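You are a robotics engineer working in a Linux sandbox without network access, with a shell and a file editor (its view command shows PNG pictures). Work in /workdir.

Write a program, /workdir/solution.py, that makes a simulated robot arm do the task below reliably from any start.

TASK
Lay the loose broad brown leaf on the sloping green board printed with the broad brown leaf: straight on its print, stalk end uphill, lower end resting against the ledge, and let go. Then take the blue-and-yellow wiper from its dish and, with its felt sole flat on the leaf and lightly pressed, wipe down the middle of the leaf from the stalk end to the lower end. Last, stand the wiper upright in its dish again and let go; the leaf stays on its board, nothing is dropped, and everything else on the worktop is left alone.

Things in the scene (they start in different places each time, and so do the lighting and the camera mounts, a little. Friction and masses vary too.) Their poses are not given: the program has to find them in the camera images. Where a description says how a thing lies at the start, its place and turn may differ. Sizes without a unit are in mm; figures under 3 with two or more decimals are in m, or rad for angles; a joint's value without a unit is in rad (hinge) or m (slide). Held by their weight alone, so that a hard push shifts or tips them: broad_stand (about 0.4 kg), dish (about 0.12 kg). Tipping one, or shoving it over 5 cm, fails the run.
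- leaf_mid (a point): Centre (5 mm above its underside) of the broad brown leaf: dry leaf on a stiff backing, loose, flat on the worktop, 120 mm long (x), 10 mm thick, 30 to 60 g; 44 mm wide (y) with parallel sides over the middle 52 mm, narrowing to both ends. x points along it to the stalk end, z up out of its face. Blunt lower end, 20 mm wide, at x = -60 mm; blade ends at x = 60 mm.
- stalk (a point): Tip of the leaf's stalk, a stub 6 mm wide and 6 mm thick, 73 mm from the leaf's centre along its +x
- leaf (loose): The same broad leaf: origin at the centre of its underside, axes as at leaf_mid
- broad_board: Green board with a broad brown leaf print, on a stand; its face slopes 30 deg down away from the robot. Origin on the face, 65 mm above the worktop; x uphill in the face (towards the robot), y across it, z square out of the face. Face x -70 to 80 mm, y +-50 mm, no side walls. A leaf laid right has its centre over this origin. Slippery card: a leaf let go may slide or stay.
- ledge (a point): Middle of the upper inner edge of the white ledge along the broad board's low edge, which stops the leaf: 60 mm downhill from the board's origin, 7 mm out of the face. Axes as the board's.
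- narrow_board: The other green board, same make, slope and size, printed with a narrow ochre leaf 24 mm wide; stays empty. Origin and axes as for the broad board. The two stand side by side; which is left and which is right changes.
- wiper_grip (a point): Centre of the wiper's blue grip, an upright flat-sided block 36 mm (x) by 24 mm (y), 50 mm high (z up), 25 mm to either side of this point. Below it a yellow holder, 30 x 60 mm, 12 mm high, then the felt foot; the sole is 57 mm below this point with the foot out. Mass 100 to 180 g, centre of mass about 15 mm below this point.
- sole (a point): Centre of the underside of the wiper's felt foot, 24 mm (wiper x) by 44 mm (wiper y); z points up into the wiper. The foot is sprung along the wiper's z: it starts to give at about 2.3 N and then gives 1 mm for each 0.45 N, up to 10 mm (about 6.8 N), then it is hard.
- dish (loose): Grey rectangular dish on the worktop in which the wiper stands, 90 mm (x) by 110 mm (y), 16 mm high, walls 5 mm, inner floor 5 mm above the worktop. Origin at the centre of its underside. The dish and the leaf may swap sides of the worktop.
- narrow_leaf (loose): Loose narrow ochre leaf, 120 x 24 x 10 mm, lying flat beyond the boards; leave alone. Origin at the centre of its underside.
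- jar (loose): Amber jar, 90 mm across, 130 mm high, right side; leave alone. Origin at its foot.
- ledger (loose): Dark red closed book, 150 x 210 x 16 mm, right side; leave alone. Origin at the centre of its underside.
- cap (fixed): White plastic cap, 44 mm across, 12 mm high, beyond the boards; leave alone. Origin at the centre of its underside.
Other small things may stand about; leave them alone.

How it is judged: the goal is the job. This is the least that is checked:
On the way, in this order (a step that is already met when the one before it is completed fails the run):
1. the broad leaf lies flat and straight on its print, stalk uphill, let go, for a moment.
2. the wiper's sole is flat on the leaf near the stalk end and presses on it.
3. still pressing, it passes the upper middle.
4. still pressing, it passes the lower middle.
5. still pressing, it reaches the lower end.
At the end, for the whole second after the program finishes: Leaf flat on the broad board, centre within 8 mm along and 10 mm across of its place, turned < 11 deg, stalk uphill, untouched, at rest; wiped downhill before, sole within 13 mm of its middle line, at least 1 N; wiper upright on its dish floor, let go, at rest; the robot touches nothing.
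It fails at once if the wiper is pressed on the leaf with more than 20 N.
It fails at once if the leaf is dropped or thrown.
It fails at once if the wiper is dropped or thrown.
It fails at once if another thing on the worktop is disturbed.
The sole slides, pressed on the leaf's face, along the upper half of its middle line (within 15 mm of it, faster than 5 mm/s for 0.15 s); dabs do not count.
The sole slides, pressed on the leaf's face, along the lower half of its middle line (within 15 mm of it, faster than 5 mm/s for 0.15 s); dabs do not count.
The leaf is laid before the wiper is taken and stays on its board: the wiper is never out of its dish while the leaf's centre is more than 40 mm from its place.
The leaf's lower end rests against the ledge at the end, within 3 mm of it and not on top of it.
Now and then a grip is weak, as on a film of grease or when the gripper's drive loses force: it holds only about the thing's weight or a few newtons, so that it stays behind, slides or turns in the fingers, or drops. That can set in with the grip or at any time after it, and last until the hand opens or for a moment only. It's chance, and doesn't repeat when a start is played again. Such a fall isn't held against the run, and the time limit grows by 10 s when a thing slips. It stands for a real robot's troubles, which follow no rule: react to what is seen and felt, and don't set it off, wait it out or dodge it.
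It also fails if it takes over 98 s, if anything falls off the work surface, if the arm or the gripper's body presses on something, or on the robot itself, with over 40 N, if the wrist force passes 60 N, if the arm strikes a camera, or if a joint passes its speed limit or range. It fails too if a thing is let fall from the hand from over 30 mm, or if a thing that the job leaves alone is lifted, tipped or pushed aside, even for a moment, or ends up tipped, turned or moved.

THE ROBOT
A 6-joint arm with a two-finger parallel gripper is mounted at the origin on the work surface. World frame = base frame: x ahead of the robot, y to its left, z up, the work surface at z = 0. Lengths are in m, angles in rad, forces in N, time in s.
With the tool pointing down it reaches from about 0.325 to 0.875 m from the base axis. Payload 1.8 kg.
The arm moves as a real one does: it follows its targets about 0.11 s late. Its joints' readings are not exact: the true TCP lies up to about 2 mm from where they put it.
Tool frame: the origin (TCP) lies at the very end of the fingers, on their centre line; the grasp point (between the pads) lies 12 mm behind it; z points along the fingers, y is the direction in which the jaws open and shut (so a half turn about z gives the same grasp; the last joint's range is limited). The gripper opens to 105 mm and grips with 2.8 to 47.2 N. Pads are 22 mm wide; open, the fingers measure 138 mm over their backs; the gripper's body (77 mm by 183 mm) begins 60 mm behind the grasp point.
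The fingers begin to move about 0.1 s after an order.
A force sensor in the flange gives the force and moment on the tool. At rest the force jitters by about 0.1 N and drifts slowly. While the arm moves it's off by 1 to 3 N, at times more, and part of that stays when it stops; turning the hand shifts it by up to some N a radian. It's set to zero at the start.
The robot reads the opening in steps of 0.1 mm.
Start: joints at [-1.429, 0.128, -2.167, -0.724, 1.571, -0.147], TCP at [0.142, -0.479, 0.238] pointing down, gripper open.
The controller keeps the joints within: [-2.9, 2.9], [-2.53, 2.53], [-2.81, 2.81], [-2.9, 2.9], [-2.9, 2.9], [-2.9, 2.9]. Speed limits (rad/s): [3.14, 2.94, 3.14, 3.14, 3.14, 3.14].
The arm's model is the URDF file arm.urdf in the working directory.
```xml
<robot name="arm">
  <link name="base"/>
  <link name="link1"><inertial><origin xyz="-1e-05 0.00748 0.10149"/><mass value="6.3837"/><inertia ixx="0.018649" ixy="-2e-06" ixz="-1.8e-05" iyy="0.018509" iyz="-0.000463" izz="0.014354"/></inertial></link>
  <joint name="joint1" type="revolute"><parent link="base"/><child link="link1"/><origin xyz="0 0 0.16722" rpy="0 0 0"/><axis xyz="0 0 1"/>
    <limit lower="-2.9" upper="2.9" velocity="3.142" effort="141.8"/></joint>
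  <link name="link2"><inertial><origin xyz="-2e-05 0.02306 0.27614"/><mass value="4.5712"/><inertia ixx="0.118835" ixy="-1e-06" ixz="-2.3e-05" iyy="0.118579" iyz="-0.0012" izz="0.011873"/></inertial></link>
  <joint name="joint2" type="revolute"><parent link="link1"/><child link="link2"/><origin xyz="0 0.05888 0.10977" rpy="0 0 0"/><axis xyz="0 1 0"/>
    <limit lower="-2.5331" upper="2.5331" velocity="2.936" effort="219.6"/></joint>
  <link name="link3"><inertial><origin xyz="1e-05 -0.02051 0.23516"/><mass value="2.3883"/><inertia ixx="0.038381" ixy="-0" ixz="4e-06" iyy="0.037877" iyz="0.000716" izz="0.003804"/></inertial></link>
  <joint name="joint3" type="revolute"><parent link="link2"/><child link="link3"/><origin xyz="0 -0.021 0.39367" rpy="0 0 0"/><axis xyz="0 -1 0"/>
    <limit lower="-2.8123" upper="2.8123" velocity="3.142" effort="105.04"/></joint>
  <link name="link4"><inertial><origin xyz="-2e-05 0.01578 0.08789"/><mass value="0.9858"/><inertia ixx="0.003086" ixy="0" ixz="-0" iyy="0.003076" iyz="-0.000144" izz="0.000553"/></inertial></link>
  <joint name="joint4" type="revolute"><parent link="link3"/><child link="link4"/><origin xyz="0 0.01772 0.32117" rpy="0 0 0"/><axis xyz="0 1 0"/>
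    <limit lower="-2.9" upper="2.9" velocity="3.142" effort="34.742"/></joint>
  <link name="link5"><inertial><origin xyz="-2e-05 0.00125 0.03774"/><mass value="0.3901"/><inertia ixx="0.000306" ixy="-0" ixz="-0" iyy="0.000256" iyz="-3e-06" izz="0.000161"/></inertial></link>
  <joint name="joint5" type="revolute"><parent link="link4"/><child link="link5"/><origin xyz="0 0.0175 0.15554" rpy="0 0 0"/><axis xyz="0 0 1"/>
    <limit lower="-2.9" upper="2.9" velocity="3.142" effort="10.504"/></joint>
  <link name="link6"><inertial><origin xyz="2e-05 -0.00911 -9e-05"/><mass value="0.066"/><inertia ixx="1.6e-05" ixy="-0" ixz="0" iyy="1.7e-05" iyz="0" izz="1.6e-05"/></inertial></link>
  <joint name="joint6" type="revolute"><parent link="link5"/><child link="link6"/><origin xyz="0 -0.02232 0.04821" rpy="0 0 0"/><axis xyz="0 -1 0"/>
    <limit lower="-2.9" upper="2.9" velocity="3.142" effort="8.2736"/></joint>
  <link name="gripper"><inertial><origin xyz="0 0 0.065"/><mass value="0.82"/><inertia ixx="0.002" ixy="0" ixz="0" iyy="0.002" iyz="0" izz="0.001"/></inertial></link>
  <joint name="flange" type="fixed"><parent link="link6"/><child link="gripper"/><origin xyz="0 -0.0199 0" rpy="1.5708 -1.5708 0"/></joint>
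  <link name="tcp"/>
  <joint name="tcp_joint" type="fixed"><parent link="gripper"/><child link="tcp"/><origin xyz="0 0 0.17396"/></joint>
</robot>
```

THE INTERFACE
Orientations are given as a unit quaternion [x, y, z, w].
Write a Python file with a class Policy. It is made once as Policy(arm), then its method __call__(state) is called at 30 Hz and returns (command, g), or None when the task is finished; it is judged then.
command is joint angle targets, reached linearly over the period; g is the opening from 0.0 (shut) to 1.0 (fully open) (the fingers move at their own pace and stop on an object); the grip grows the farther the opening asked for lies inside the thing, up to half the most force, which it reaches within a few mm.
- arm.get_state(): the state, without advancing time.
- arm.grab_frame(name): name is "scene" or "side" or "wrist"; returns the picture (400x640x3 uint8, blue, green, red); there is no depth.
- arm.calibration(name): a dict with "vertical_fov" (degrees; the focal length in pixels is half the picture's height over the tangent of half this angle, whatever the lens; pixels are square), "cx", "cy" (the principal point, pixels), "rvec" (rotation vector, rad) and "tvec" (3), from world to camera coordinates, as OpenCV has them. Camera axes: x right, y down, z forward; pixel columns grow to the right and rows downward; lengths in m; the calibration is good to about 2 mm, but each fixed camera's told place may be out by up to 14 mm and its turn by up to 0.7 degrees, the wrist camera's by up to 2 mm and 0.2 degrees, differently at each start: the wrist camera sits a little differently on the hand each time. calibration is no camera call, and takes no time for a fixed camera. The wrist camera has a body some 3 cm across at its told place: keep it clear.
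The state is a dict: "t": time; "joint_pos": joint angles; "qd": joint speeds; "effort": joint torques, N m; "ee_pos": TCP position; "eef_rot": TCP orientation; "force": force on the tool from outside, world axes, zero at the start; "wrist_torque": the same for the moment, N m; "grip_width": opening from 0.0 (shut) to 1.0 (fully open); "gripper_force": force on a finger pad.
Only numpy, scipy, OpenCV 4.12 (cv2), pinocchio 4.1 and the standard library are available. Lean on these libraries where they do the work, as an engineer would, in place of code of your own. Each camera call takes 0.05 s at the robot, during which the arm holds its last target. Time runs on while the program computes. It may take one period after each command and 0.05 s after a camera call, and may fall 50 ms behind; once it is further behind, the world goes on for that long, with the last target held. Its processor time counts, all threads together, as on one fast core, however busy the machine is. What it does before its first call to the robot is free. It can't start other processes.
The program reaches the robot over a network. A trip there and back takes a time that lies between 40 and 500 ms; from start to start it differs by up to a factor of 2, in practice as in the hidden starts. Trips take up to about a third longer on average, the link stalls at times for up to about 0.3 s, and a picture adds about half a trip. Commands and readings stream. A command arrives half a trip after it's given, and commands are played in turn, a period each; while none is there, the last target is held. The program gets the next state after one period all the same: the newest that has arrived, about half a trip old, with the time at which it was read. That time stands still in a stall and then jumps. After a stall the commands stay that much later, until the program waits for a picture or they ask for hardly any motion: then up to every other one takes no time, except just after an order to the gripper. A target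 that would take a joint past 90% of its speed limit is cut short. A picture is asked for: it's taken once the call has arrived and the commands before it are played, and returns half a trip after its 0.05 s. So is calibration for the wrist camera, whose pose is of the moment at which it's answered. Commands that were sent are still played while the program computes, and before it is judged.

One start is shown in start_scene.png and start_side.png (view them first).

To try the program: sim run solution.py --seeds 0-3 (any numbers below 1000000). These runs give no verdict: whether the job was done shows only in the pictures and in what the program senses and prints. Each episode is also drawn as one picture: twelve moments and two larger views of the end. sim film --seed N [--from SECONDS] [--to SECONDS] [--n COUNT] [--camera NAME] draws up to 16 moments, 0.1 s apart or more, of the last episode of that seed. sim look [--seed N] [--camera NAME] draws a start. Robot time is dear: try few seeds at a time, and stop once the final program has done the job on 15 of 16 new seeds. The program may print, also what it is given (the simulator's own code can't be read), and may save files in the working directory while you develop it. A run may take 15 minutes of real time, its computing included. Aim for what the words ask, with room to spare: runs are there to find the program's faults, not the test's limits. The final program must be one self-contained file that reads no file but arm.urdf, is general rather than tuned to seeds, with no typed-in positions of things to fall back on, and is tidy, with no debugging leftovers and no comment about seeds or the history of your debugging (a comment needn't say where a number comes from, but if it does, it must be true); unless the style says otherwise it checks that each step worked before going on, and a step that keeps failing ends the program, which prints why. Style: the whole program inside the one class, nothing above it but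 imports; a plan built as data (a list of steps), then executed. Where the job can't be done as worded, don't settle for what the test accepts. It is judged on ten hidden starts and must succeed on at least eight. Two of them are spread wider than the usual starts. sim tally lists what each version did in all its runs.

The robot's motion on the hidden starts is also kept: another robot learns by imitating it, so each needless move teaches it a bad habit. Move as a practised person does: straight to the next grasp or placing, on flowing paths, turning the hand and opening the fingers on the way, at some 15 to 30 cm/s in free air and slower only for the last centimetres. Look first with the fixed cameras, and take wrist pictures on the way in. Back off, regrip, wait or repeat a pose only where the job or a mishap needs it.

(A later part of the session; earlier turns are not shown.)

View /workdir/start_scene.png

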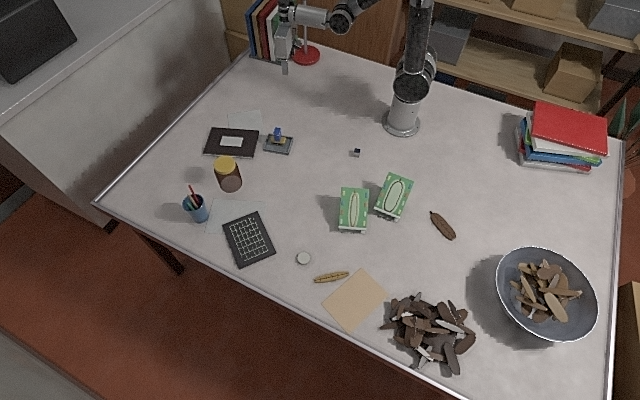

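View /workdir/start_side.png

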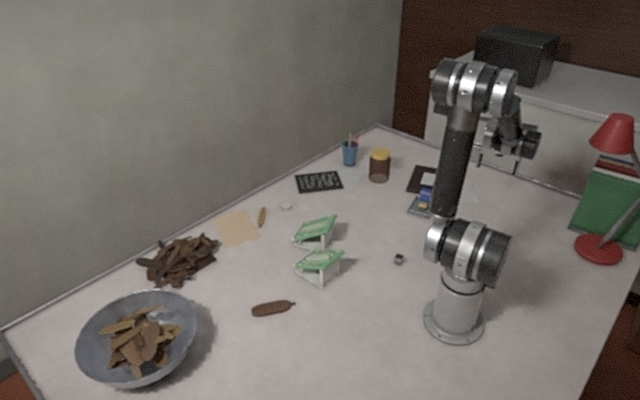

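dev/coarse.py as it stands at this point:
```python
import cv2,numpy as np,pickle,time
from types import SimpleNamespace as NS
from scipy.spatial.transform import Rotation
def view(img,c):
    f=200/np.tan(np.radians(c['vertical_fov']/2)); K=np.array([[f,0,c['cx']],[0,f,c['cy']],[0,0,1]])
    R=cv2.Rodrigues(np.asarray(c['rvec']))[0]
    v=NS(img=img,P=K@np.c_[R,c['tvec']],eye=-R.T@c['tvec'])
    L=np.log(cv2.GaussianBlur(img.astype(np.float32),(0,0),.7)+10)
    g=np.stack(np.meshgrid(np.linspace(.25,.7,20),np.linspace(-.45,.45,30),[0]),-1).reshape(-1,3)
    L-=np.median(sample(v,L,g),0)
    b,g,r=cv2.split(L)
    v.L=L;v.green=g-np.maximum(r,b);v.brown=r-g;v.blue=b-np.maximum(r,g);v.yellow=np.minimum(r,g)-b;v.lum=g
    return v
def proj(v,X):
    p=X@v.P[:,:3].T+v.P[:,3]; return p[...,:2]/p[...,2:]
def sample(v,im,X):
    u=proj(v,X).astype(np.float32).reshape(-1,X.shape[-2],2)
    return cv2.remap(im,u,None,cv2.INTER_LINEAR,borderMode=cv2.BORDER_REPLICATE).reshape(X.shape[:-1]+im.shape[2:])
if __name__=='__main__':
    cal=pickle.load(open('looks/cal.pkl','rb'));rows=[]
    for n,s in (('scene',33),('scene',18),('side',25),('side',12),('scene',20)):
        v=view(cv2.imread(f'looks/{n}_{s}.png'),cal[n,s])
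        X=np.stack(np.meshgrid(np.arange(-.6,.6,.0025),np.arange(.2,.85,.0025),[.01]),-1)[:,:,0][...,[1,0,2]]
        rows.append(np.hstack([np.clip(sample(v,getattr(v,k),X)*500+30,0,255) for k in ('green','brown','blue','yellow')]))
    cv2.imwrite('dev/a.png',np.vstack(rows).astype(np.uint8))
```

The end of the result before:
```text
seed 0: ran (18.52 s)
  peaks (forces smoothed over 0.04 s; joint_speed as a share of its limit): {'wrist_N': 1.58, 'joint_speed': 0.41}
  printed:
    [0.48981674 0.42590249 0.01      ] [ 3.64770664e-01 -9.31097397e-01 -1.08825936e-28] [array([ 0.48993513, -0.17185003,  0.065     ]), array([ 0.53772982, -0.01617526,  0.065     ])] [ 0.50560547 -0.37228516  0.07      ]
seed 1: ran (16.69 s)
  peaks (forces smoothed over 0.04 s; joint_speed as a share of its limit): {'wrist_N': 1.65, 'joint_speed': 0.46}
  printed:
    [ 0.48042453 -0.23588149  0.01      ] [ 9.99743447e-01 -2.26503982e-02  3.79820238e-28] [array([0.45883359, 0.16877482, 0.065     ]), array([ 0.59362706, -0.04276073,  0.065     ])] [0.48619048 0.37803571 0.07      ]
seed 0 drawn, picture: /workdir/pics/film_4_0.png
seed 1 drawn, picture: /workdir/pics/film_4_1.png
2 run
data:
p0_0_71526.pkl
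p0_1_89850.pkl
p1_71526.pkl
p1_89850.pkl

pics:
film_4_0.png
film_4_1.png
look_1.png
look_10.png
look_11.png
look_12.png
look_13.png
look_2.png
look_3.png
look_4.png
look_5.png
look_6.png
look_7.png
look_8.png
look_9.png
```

```bash
cd /workdir; python3 -c "
import cv2,numpy as np,pickle,glob
from scipy.spatial.transform import Rotation as R
np.set_printoptions(precision=4,suppress=True,linewidth=160)
ims=[]
for f in sorted(glob.glob('data/p1*')):
    pics,log,fx=pickle.load(open(f,'rb'))
    for tag,im,st,c,st2,q in pics:
        Rm=R.from_rotvec(c['rvec']).as_matrix();p=-Rm.T@c['tvec'];Rt=R.from_quat(st2['eef_rot']).as_matrix()
        print(tag,round(st['t'],2),round(st2['t'],2),1e3*Rt.T@(p-st2['ee_pos']),R.from_matrix(Rt.T@Rm.T).as_rotvec(),1e3*(st2['ee_pos']-st['ee_pos']),1e3*(st2['joint_pos']-q),st2['force'])
        if tag in('leaf','board','wiper'): ims.append(im)
cv2.imwrite('dev/a.png',np.vstack([np.hstack(ims[i:i+2]) for i in range(0,8,2)]))
cv2.imwrite('dev/b.png',np.vstack([np.hstack(ims[i:i+2]) for i in range(8,16,2)]))
"
```

View /workdir/dev/a.png

View /workdir/dev/b.png

```text
start 0.45 0.53 [  80.4396  -19.2331 -154.3949] [-0.2348 -0.2325  1.5583] [-0.0005  0.001  -0.0021] [-0.0013  0.0001  0.0001  0.0028 -0.0004 -0.0002] [ 0.3027 -0.0106 -0.0544]
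leaf_now 3.57 3.63 [  80.4404  -19.2335 -154.3931] [-0.2348 -0.2325  1.5583] [ 0.6663  0.304  -1.1634] [-1.0082  6.9561  9.3436 11.4354  0.0116  4.3807] [ 2.5388  7.9974 -0.261 ]
leaf 3.88 3.98 [  80.4598  -19.218  -154.3662] [-0.2348 -0.2325  1.5583] [-0.1337  0.0971  0.5902] [-0.824   0.6371  1.741   1.5156  0.0113 -0.0476] [2.4155 8.3107 0.0889]
leaf_now 4.64 4.72 [  80.4192  -19.2447 -154.3218] [-0.2349 -0.2328  1.5583] [ 0.0359 -0.0206 -1.6466] [ 0.7231 -2.0489  0.029   2.4442  0.0139 -0.0454] [ 2.335   8.2199 -0.31  ]
leaf 4.97 5.05 [  80.4401  -19.2323 -154.3947] [-0.2348 -0.2325  1.5583] [-0.0015  0.0007 -0.0008] [ 0.7252 -2.1115  0.0636  0.0062  0.0102 -0.0478] [2.375  8.1457 0.4203]
board_now 6.95 7.04 [  80.4441  -19.2482 -154.2968] [-0.2349 -0.2324  1.5582] [0.4434 0.5897 0.9007] [-0.1896 -0.748  -5.1542 -3.7253 -1.7582 -2.2677] [ 4.2521  7.928  -3.8187]
board 7.31 7.4 [  80.4402  -19.2334 -154.3577] [-0.2348 -0.2325  1.5583] [0.1455 0.0143 0.1751] [-0.1795 -0.7133 -0.8566 -0.4573 -0.3618 -0.3774] [ 4.1951  7.8067 -4.0699]
board_now 8.07 8.13 [  80.4394  -19.2304 -154.3938] [-0.2348 -0.2325  1.5583] [ 0.75    0.1134 -0.4082] [-0.5241  3.4545 -1.5469 -0.2477 -0.1087 -0.1662] [ 3.7558  8.4422 -3.9825]
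board 8.39 8.46 [  80.4395  -19.2363 -154.3947] [-0.2348 -0.2325  1.5583] [ 0.0019  0.0327 -0.0016] [-0.1011  3.4298 -0.0905 -0.2119 -0.0203 -0.0149] [ 3.8073  8.1623 -3.5499]
board_now 10.61 10.68 [  80.4395  -19.2321 -154.3934] [-0.2348 -0.2325  1.5583] [-0.2946  0.1706 -0.3014] [ 0.3095 -0.3263  1.415   1.7016 -0.2556 -0.185 ] [ 4.3313  7.7978 -4.0586]
board 10.93 11.0 [  80.4392  -19.2312 -154.3939] [-0.2348 -0.2325  1.5583] [-0.0268 -0.002  -0.041 ] [ 0.3154 -0.3233  0.3006  0.3317 -0.004   0.0624] [ 4.4687  7.5773 -4.1093]
board_now 11.68 11.75 [  80.4384  -19.2338 -154.3954] [-0.2348 -0.2325  1.5583] [ 1.8644 -0.8994  0.6466] [ 5.4156  0.5291 -5.0426  0.1723  2.0363  1.8323] [ 4.2312  8.4814 -3.5174]
board 12.0 12.07 [  80.4393  -19.2321 -154.3941] [-0.2348 -0.2325  1.5583] [ 0.2595 -0.2533  0.128 ] [ 0.6285  0.5822 -0.9329  0.2013  0.5247  0.4652] [ 4.1024  7.6283 -4.0519]
wiper_now 13.88 13.96 [  80.5303  -19.1761 -154.6622] [-0.2343 -0.2324  1.5583] [-1.6503  0.4714 -2.5   ] [-5.1835 -4.2231  4.0839  0.6929  0.4998 -1.7933] [2.0966 8.3389 0.1795]
wiper 14.22 14.28 [  80.4067  -19.2636 -154.3613] [-0.2348 -0.2325  1.5583] [-0.3089  0.1753 -0.2156] [-1.1796 -0.6048  0.7665 -0.0597  0.0258 -0.2896] [2.5875 8.3236 0.5122]
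wiper_now 14.95 15.03 [  80.4404  -19.2322 -154.3935] [-0.2348 -0.2325  1.5583] [ 0.438   0.291  -0.3328] [ 0.0344  3.9547 -0.1415  1.3658  0.0107 -0.0938] [2.6496 7.5827 0.6557]
wiper 15.29 15.36 [  80.4403  -19.2322 -154.3923] [-0.2348 -0.2325  1.5583] [-0.0043 -0.0037  0.0081] [ 0.0271  3.9746 -0.2169 -0.1914  0.0087 -0.0934] [ 2.3266  7.96   -0.1011]
start 0.55 0.64 [  80.4398  -19.2336 -154.3939] [-0.2348 -0.2325  1.5583] [ 0.0004 -0.0001 -0.0005] [ 0.0006  0.0005 -0.0026 -0.0007  0.0002  0.0027] [-0.1316  0.0318  0.2505]
wiper_now 3.92 4.02 [  80.438   -19.232  -154.3931] [-0.2348 -0.2325  1.5583] [ 0.0703 -1.7745  0.5795] [ 7.3169  4.9846 -0.7037  5.0185  0.0123  1.7977] [-11.8225  -4.731   -0.1979]
wiper 4.31 4.4 [  80.4391  -19.233  -154.3923] [-0.2348 -0.2325  1.5583] [-0.0628 -0.6186  1.1976] [ 0.7352  1.1972 -0.5553  1.6217  0.0118 -0.0562] [-11.7153  -5.1241  -0.193 ]
wiper_now 5.08 5.19 [  80.4393  -19.2325 -154.3928] [-0.2348 -0.2325  1.5583] [-0.8976  0.9082 -2.5235] [ 0.0405 -2.9902  5.6702  0.6558  0.0147 -0.0595] [-11.2589  -5.8482   0.3834]
wiper 5.47 5.59 [  80.4443  -19.2286 -154.4574] [-0.2348 -0.2323  1.5583] [-0.2113  0.2128 -0.3373] [ 0.0392 -2.7983  0.7983 -0.1507  0.0127 -0.0531] [-11.6259  -5.5655   0.1858]
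board_now 7.33 7.42 [  80.4402  -19.2331 -154.3941] [-0.2348 -0.2325  1.5583] [-0.1603  1.2679 -1.0652] [-6.4048 -6.5506 -1.8583 -1.385   0.7517 -1.8752] [-10.747   -5.6132   4.3199]
board 7.73 7.83 [  80.4209  -19.2013 -154.4006] [-0.2347 -0.2325  1.5584] [ 0.1545  0.3528 -0.2013] [-0.7446 -0.6104 -0.2613 -0.0609  0.1269 -0.2402] [-10.3994  -5.4413   4.6044]
board_now 8.53 8.62 [  80.4402  -19.2341 -154.3918] [-0.2348 -0.2325  1.5583] [0.7573 0.1261 0.1368] [ 0.3477  5.4583 -0.2381  0.1796 -1.8182 -0.145 ] [-10.9209  -6.0137   4.7427]
board 8.96 9.04 [  80.4395  -19.232  -154.3929] [-0.2348 -0.2325  1.5583] [ 0.1559 -0.0304  0.7543] [ 0.3588  0.9609  0.0286  0.1746 -0.2848  0.0058] [-10.8414  -5.5505   4.7616]
board_now 10.53 10.62 [  80.4392  -19.2337 -154.3935] [-0.2348 -0.2325  1.5583] [-1.1672  1.192  -0.8552] [ 1.3779 -1.745   2.3009 -0.1663 -0.3505 -0.3508] [-10.519   -5.6569   4.8743]
board 10.93 11.04 [  80.4403  -19.2336 -154.394 ] [-0.2348 -0.2325  1.5583] [-0.0822  0.0113 -0.0659] [ 1.3658 -1.7531  0.2207  0.0137  0.0021  0.0944] [-10.4882  -5.5003   4.8977]
board_now 11.77 11.85 [  80.4398  -19.233  -154.3952] [-0.2348 -0.2325  1.5583] [1.6372 0.6463 1.2436] [-2.7226  2.3612 -4.1898 -0.0711  0.0219 -0.0234] [-10.7851  -5.7175   4.7293]
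board 12.16 12.24 [  80.4394  -19.233  -154.3958] [-0.2348 -0.2325  1.5583] [0.1347 0.0658 0.1081] [-0.0973  2.3428 -0.5626 -0.0696  0.0292  0.0071] [-10.5728  -5.4719   4.2506]
leaf_now 15.45 15.54 [  80.44    -19.2331 -154.394 ] [-0.2348 -0.2325  1.5583] [ 0.3694  0.0807 -1.4213] [ 0.4595 -3.8309 -1.6304  2.3093  1.4778 -0.2508] [-1.1528 -0.1695 -0.0193]
leaf 15.84 15.94 [  80.4386  -19.2331 -154.3941] [-0.2348 -0.2325  1.5583] [ 0.0632  0.0098 -0.135 ] [ 0.4587 -0.4214 -0.1853  0.3318  0.259   0.1185] [-0.9636  0.4164 -0.062 ]
leaf_now 16.69 16.8 [  80.4403  -19.2331 -154.3937] [-0.2348 -0.2325  1.5583] [-0.2658 -0.1988 -0.1893] [ 0.4598  2.2315  3.5758 -0.173   0.0652  0.1185] [-0.7377  0.3857  0.2581]
leaf 17.07 17.18 [  80.4404  -19.2328 -154.3918] [-0.2348 -0.2325  1.5583] [-0.1283 -0.0946 -0.1308] [ 0.4617  2.2262  0.4954 -0.1883  0.0637  0.1198] [-0.7636  0.3972  0.1346]
```

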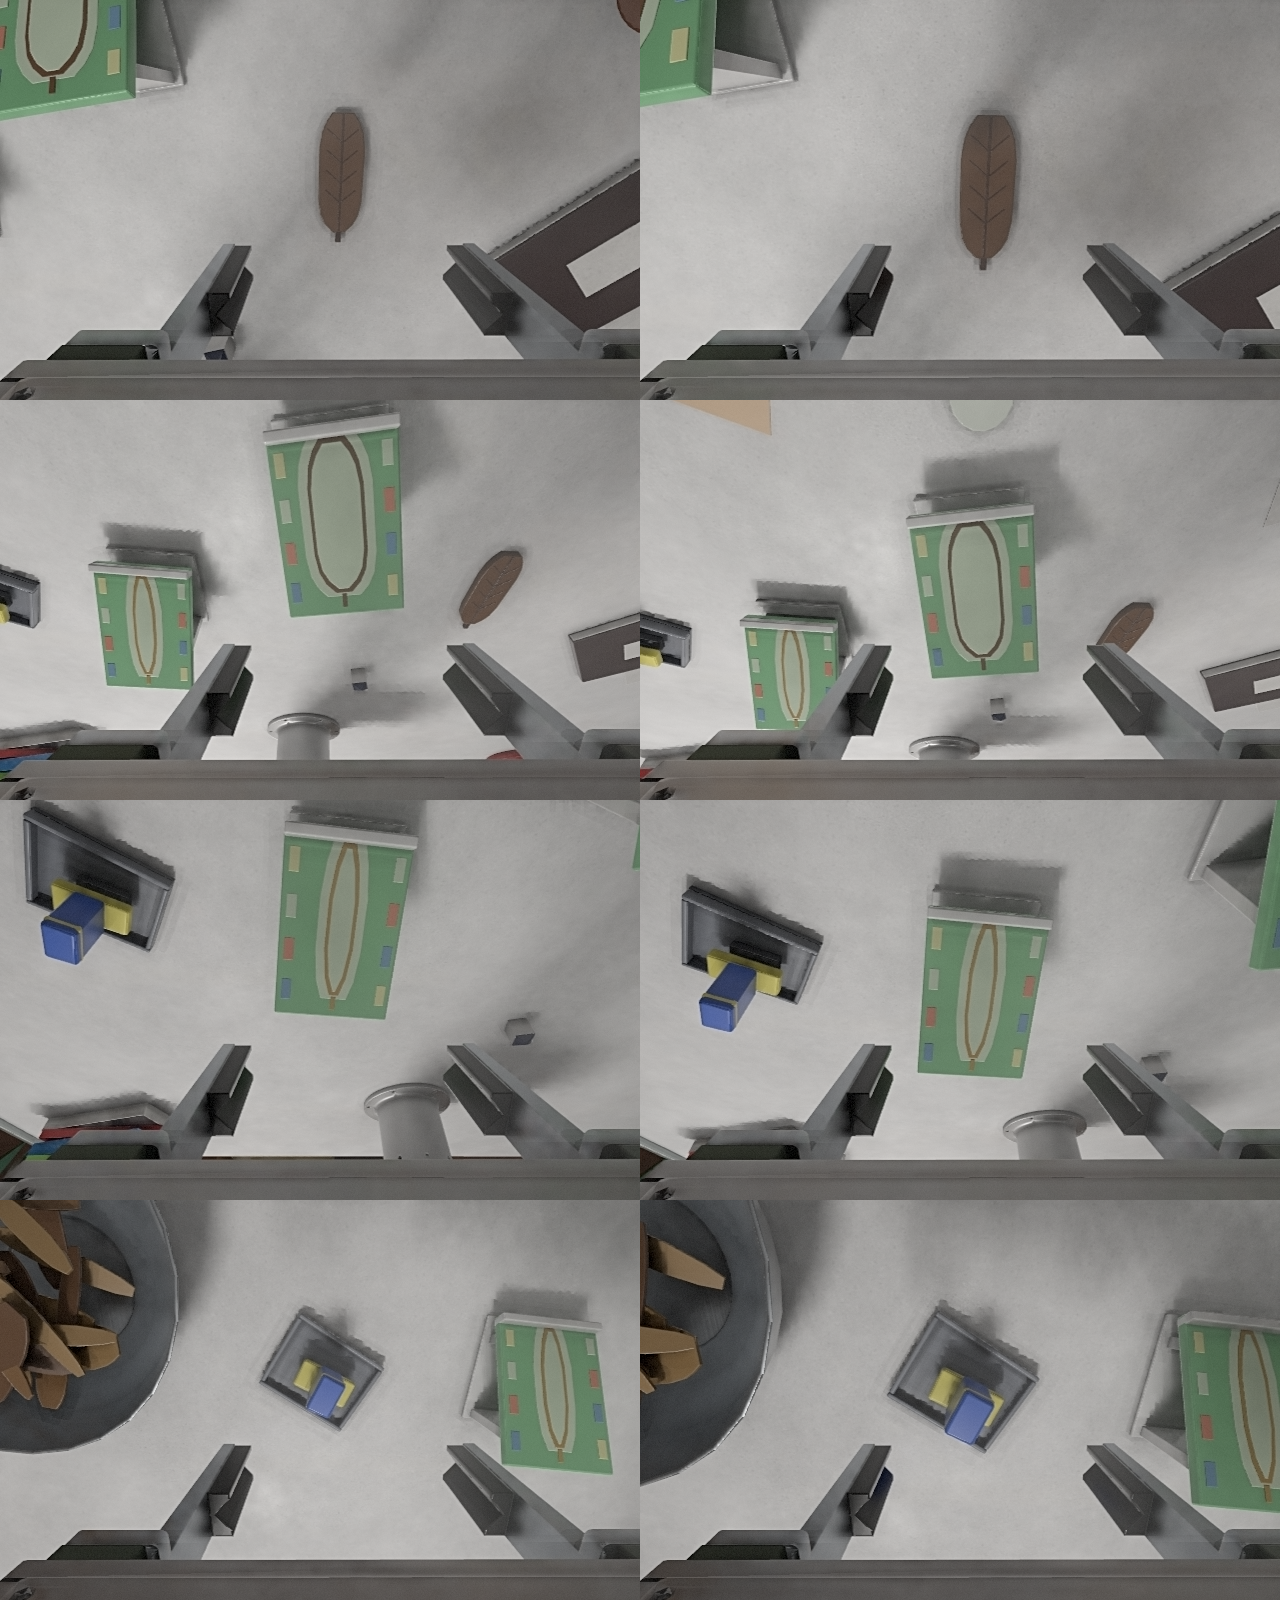

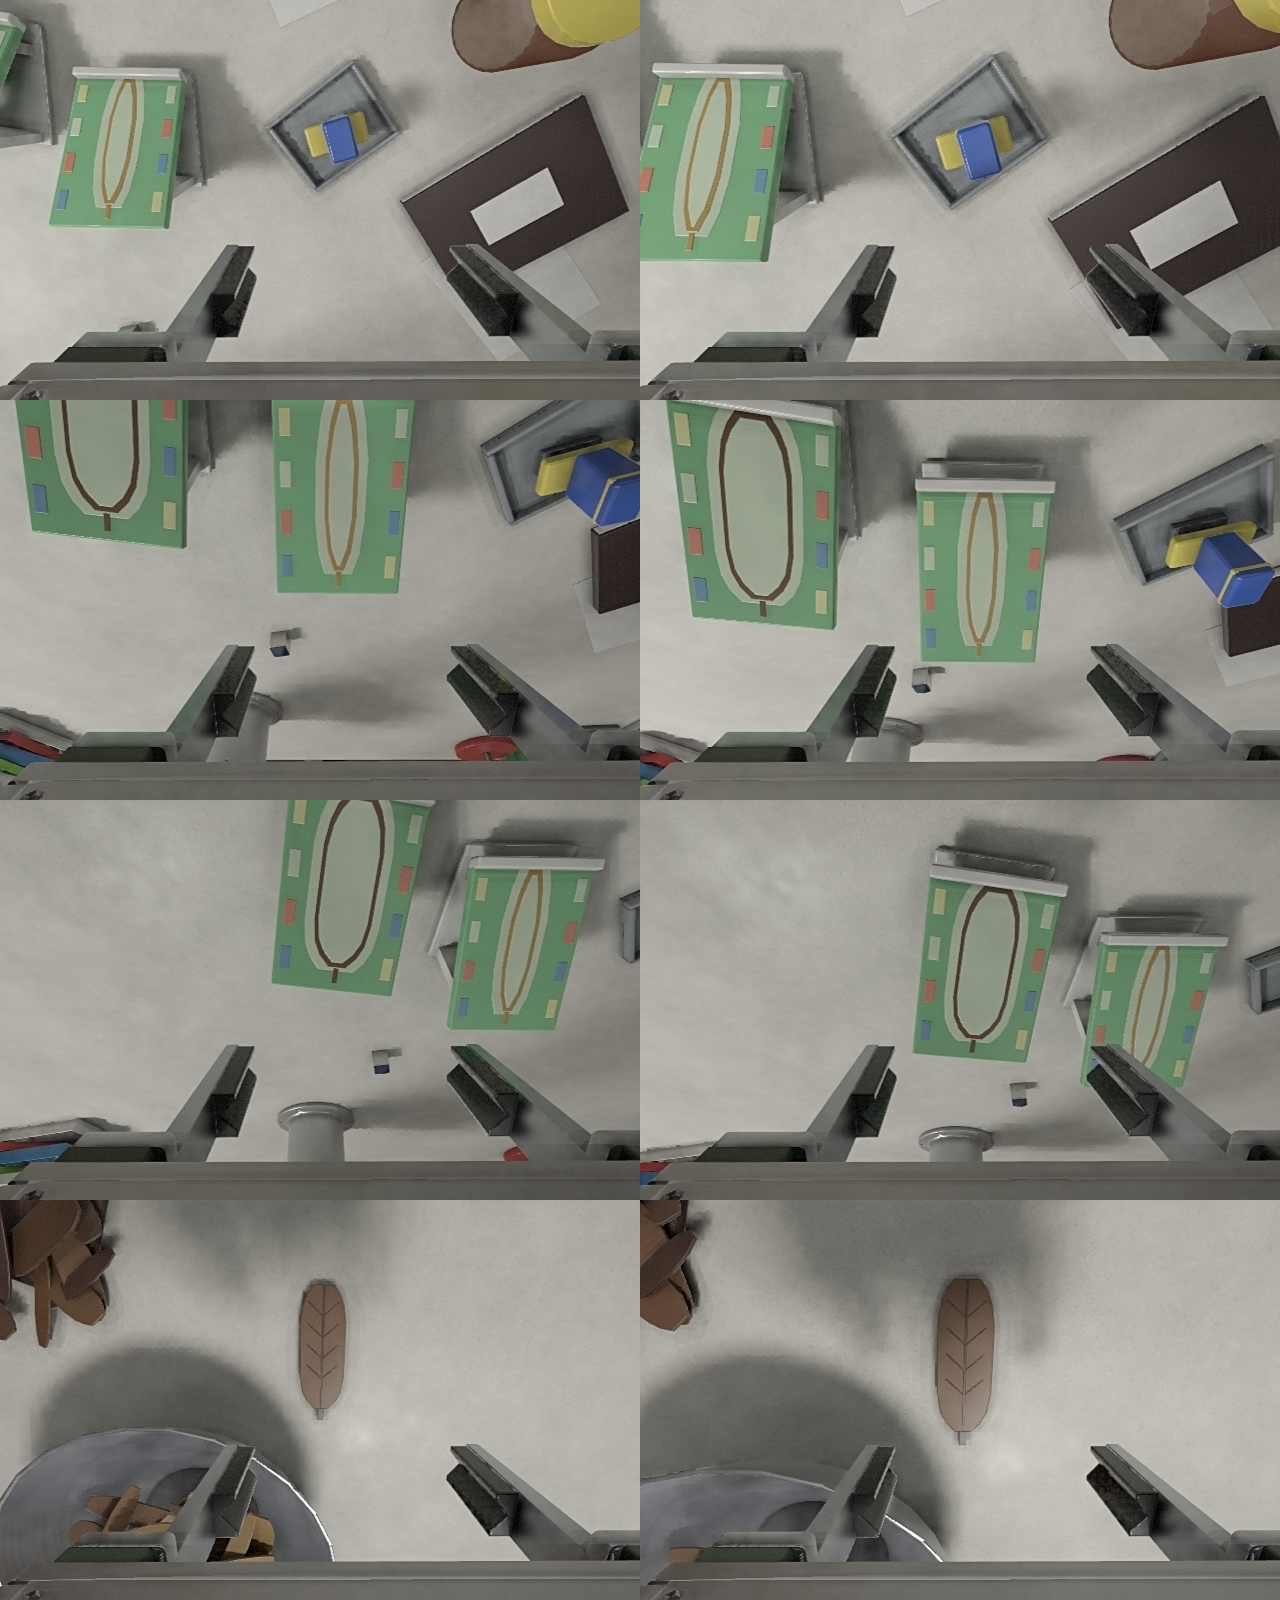

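```bash
cd /workdir; cat > dev/t1.py <<'E'
import cv2,numpy as np,pickle,glob,sys
sys.path.insert(0,'dev')
from coarse import *
from scipy.spatial.transform import Rotation as R
pics,log,fx=pickle.load(open('data/p1_71526.pkl','rb'))
def panel(v,o,Rm):
    xs=np.arange(-.09,.09,.0002);ys=np.arange(-.06,.06,.0002)
    X=np.stack(np.meshgrid(ys,xs,[0]),-1)[:,:,0][...,[1,0,2]]@Rm.T+o
    im=sample(v,v.img,X).copy()
    for k in range(0,900,50): im[k,::4]=(0,0,255) if k!=450 else (255,0,0)
    for k in range(0,600,50): im[::4,k]=(0,0,255) if k!=300 else (255,0,0)
    return im
out=[]
l=[p for p in pics if p[0]=='leaf'][1]; v=view(l[1],l[3])
X=np.stack(np.meshgrid(np.arange(.40,.56,.0005),np.arange(-.29,-.19,.0005),[.01]),-1)[:,:,0]
m=X[sample(v,v.brown,X)>.1];c=m.mean(0);ax=np.linalg.svd(m-c,full_matrices=False)[2][0];print(c,ax)
out.append(panel(v,c,R.from_euler('z',np.arctan2(ax[1],ax[0])).as_matrix()))
from scipy.optimize import least_squares
for k,u in ((1,[[1038.5-640,671.5-400],[932-640,677.5-400]]),(3,[[1022-640,1077.5-800],[918-640,1073-800]])):
    b=[p for p in pics if p[0]=='board'][k]; v=view(b[1],b[3])
    def F(p): return np.r_[p[:2],.065],R.from_euler('ZY',[p[2],-np.pi/6]).as_matrix()
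    r=least_squares(lambda p:(proj(v,np.array([[.08,.05,0],[.08,-.05,0]])@F(p)[1].T+F(p)[0])-u).ravel(),[.5,0,np.pi]);print(r.x,r.fun)
    out.append(panel(v,*F(r.x)))
cv2.imwrite('dev/a.png',np.hstack(out))
w=[p for p in pics if p[0]=='wiper'][1][1];b=[p for p in pics if p[0]=='board'][2][1]
z=lambda a:cv2.resize(a,None,fx=4,fy=4,interpolation=cv2.INTER_CUBIC)
cv2.imwrite('dev/b.png',np.vstack([np.hstack([z(w[90:270,230:430]),z(b[0:180,0:200])]),z(w[220:380,150:550])]))
E
python3 dev/t1.py
```

View /workdir/dev/a.png

View /workdir/dev/b.png

View /workdir/pics/film_4_0.png

```text
[ 0.46438539 -0.24245595  0.01      ] [-9.99000605e-01  4.46966597e-02 -1.99599801e-27]
[ 0.60601273 -0.04336902  3.25346315] [ 0.62195667  0.10511025 -0.63929907  0.21539263]
[0.46724035 0.16706882 3.04943666] [ 0.69326261  0.35011415 -0.67653057 -0.00499834]
```

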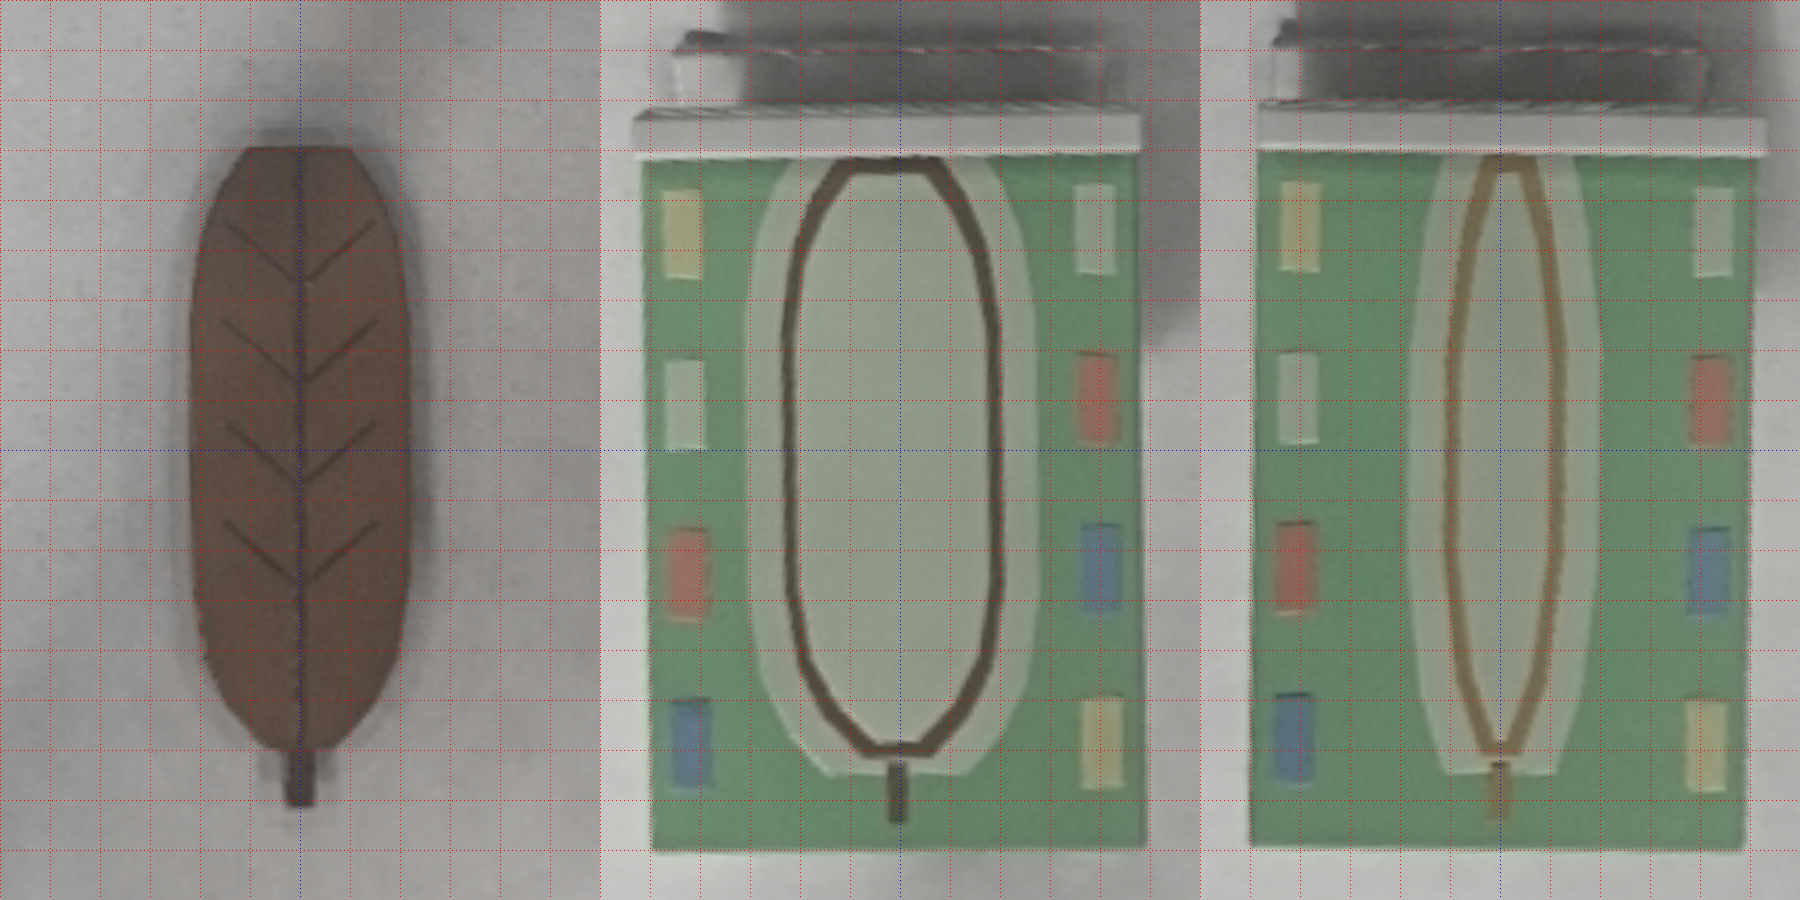

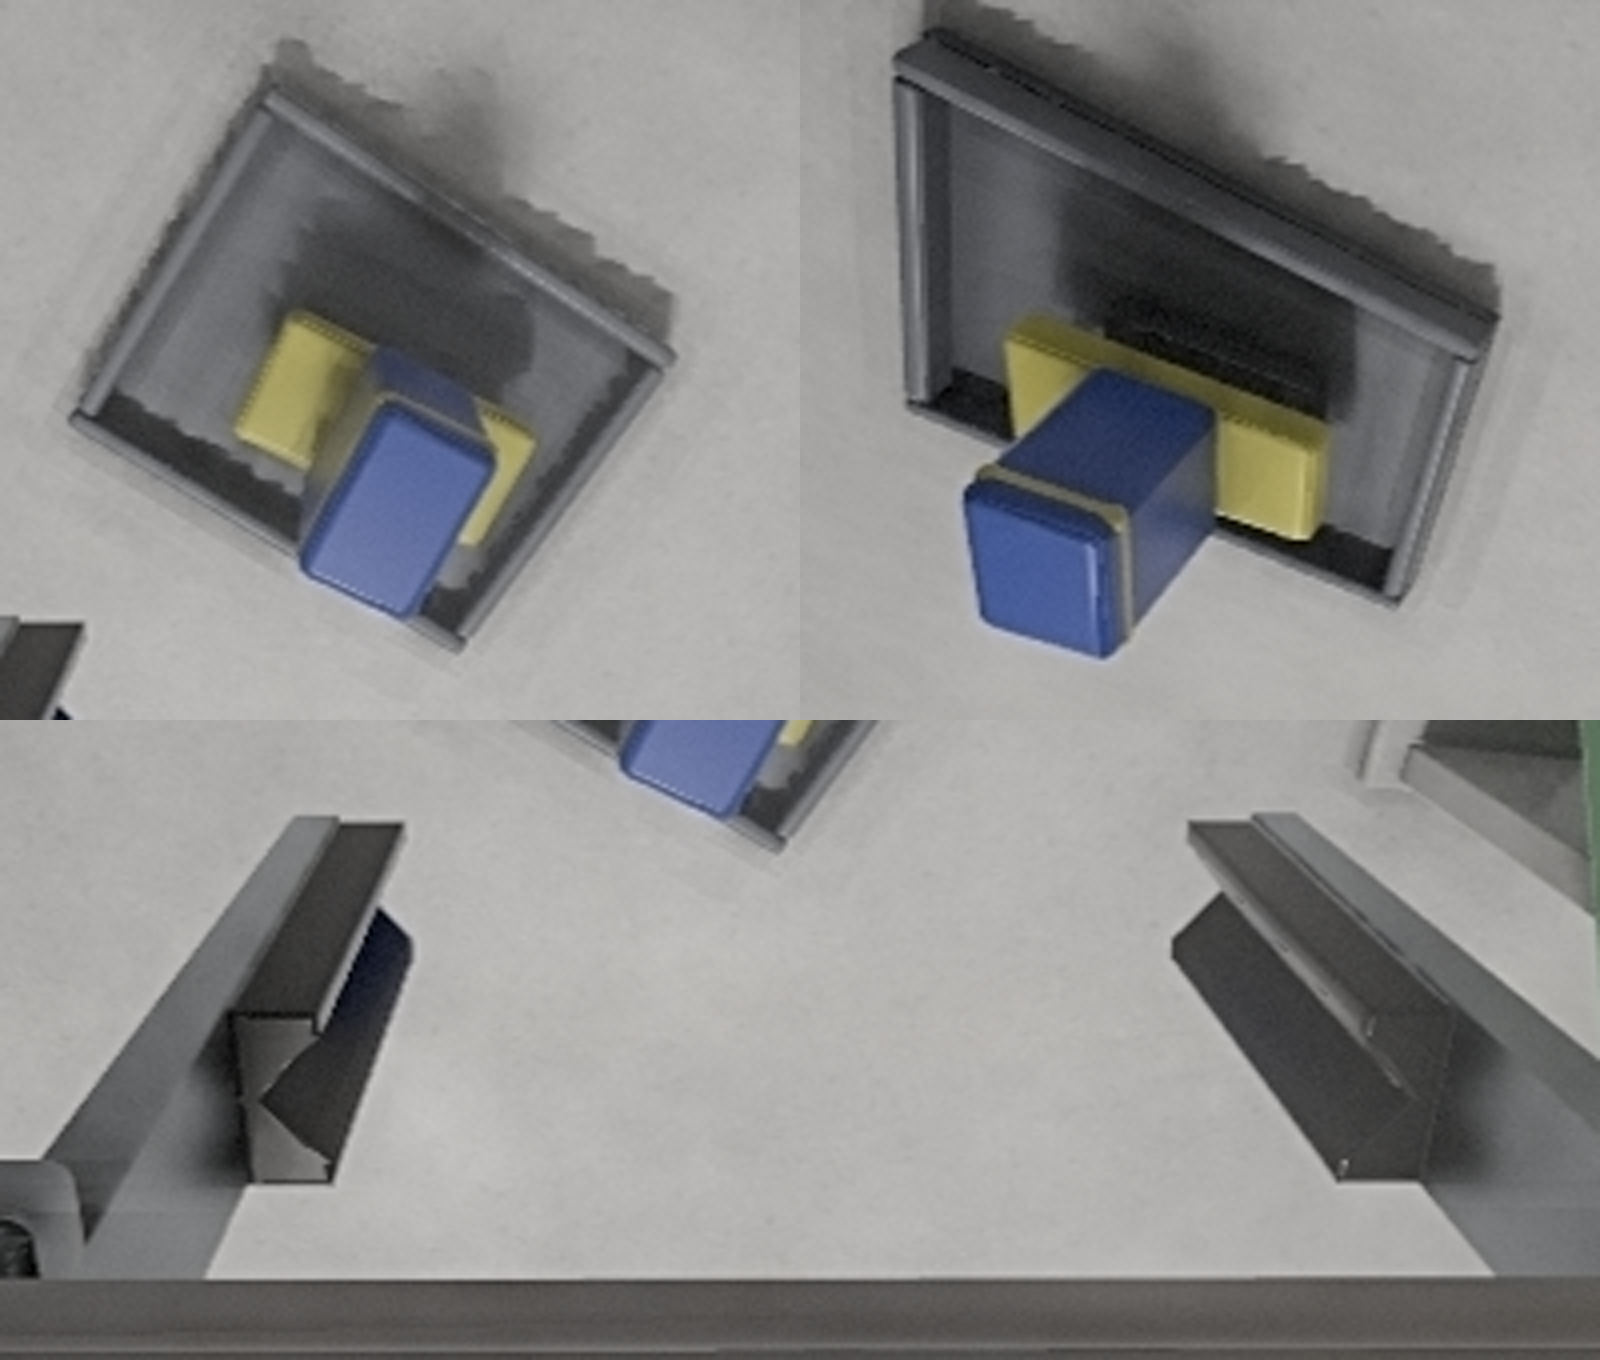

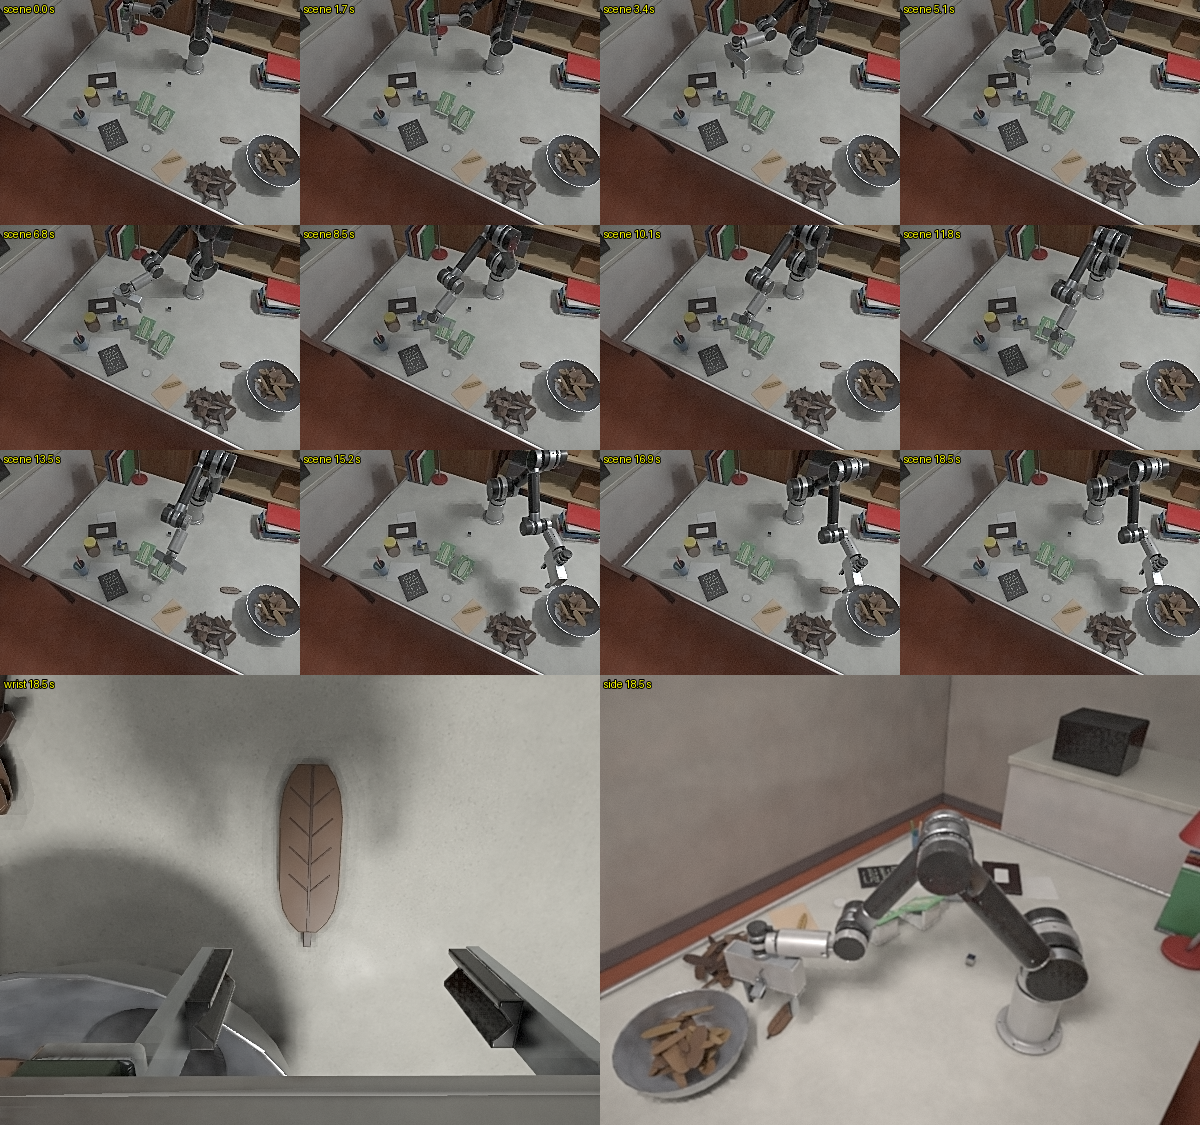

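```bash
cd /workdir; python3 -c "import matplotlib" ; cat > dev/plot.py <<'E'
import cv2,numpy as np
def plot(panels,fn,W=1800,H=200,marks=()):
    out=[]
    for name,t,Y in panels:
        Y=np.asarray(Y,float).reshape(len(t),-1); im=np.full((H,W,3),255,np.uint8); lo,hi=np.nanmin(Y),np.nanmax(Y)+1e-9
        t0,t1=panels[0][1][0],panels[0][1][-1]; X=lambda a:60+(np.asarray(a)-t0)/(t1-t0)*(W-70)
        for k in range(int(t0)+1,int(t1)+1): cv2.line(im,(int(X(k)),0),(int(X(k)),H),(225,225,225)); cv2.putText(im,str(k),(int(X(k)),H-2),0,.35,(0,0,0))
        for v in np.linspace(lo,hi,5): y=int(H-12-(v-lo)/(hi-lo)*(H-24)); cv2.line(im,(60,y),(W,y),(225,225,225)); cv2.putText(im,'%.2f'%v,(0,y+4),0,.4,(0,0,0))
        for j in range(Y.shape[1]): cv2.polylines(im,[np.c_[X(t),H-12-(Y[:,j]-lo)/(hi-lo)*(H-24)].astype(np.int32)],False,[(0,0,220),(0,160,0),(220,0,0),(0,160,200),(200,0,200),(0,0,0)][j],1,cv2.LINE_AA)
        cv2.putText(im,name,(70,14),0,.5,(0,0,0)); out.append(im)
    cv2.imwrite(fn,np.vstack(out))
E
python3 -c "
import sys;sys.path.insert(0,'dev')
from plot import *;import pickle,pinocchio as pin
pics,log,fx=pickle.load(open('data/p1_71526.pkl','rb'))
m=pin.buildModelFromUrdf('arm.urdf');d=m.createData()
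def fk(q): pin.framesForwardKinematics(m,d,q); return d.oMf[m.getFrameId('tcp')].translation.copy()
t=np.array([s['t'] for s,q in log]);q=np.array([q for s,q in log]);qm=np.array([s['joint_pos'] for s,q in log]);p=np.array([fk(a) for a in q]);pm=np.array([s['ee_pos'] for s,q in log])
F=np.array([s['force'] for s,q in log])
print(np.diff(t)[:60].round(3), abs(fk(qm[100])-pm[100]).max())
plot([('z',t,np.c_[p[:,2],pm[:,2]]),('err mm lag5',t[5:],np.clip(pm[5:]-p[:-5],-.008,.008)*1e3),('qerr',t[5:],np.clip(qm[5:]-q[:-5],-.015,.015)*1e3),('F',t,F),('dF',t[1:],np.diff(F,axis=0)),('T',t,[s['wrist_torque'] for s,q in log])],'dev/a.png',H=230)
"
```

View /workdir/dev/a.png

```text
[0.558 0.033 0.025 0.042 0.033 0.025 0.042 0.033 0.025 0.025 0.05  0.033
 0.033 0.033 0.033 0.033 0.033 0.025 0.042 0.033 0.033 0.033 0.033 0.033
 0.033 0.033 0.033 0.033 0.008 0.058 0.033 0.033 0.033 0.033 0.033 0.033
 0.025 0.042 0.033 0.033 0.033 0.033 0.033 0.033 0.033 0.033 0.025 0.042
 0.033 0.017 0.05  0.033 0.033 0.033 0.033 0.033 0.033 0.033 0.033 0.033] 6.387978012389883e-07
Traceback (most recent call last):
  File "<string>", line 1, in <module>
    import matplotlib
ModuleNotFoundError: No module named 'matplotlib'
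```

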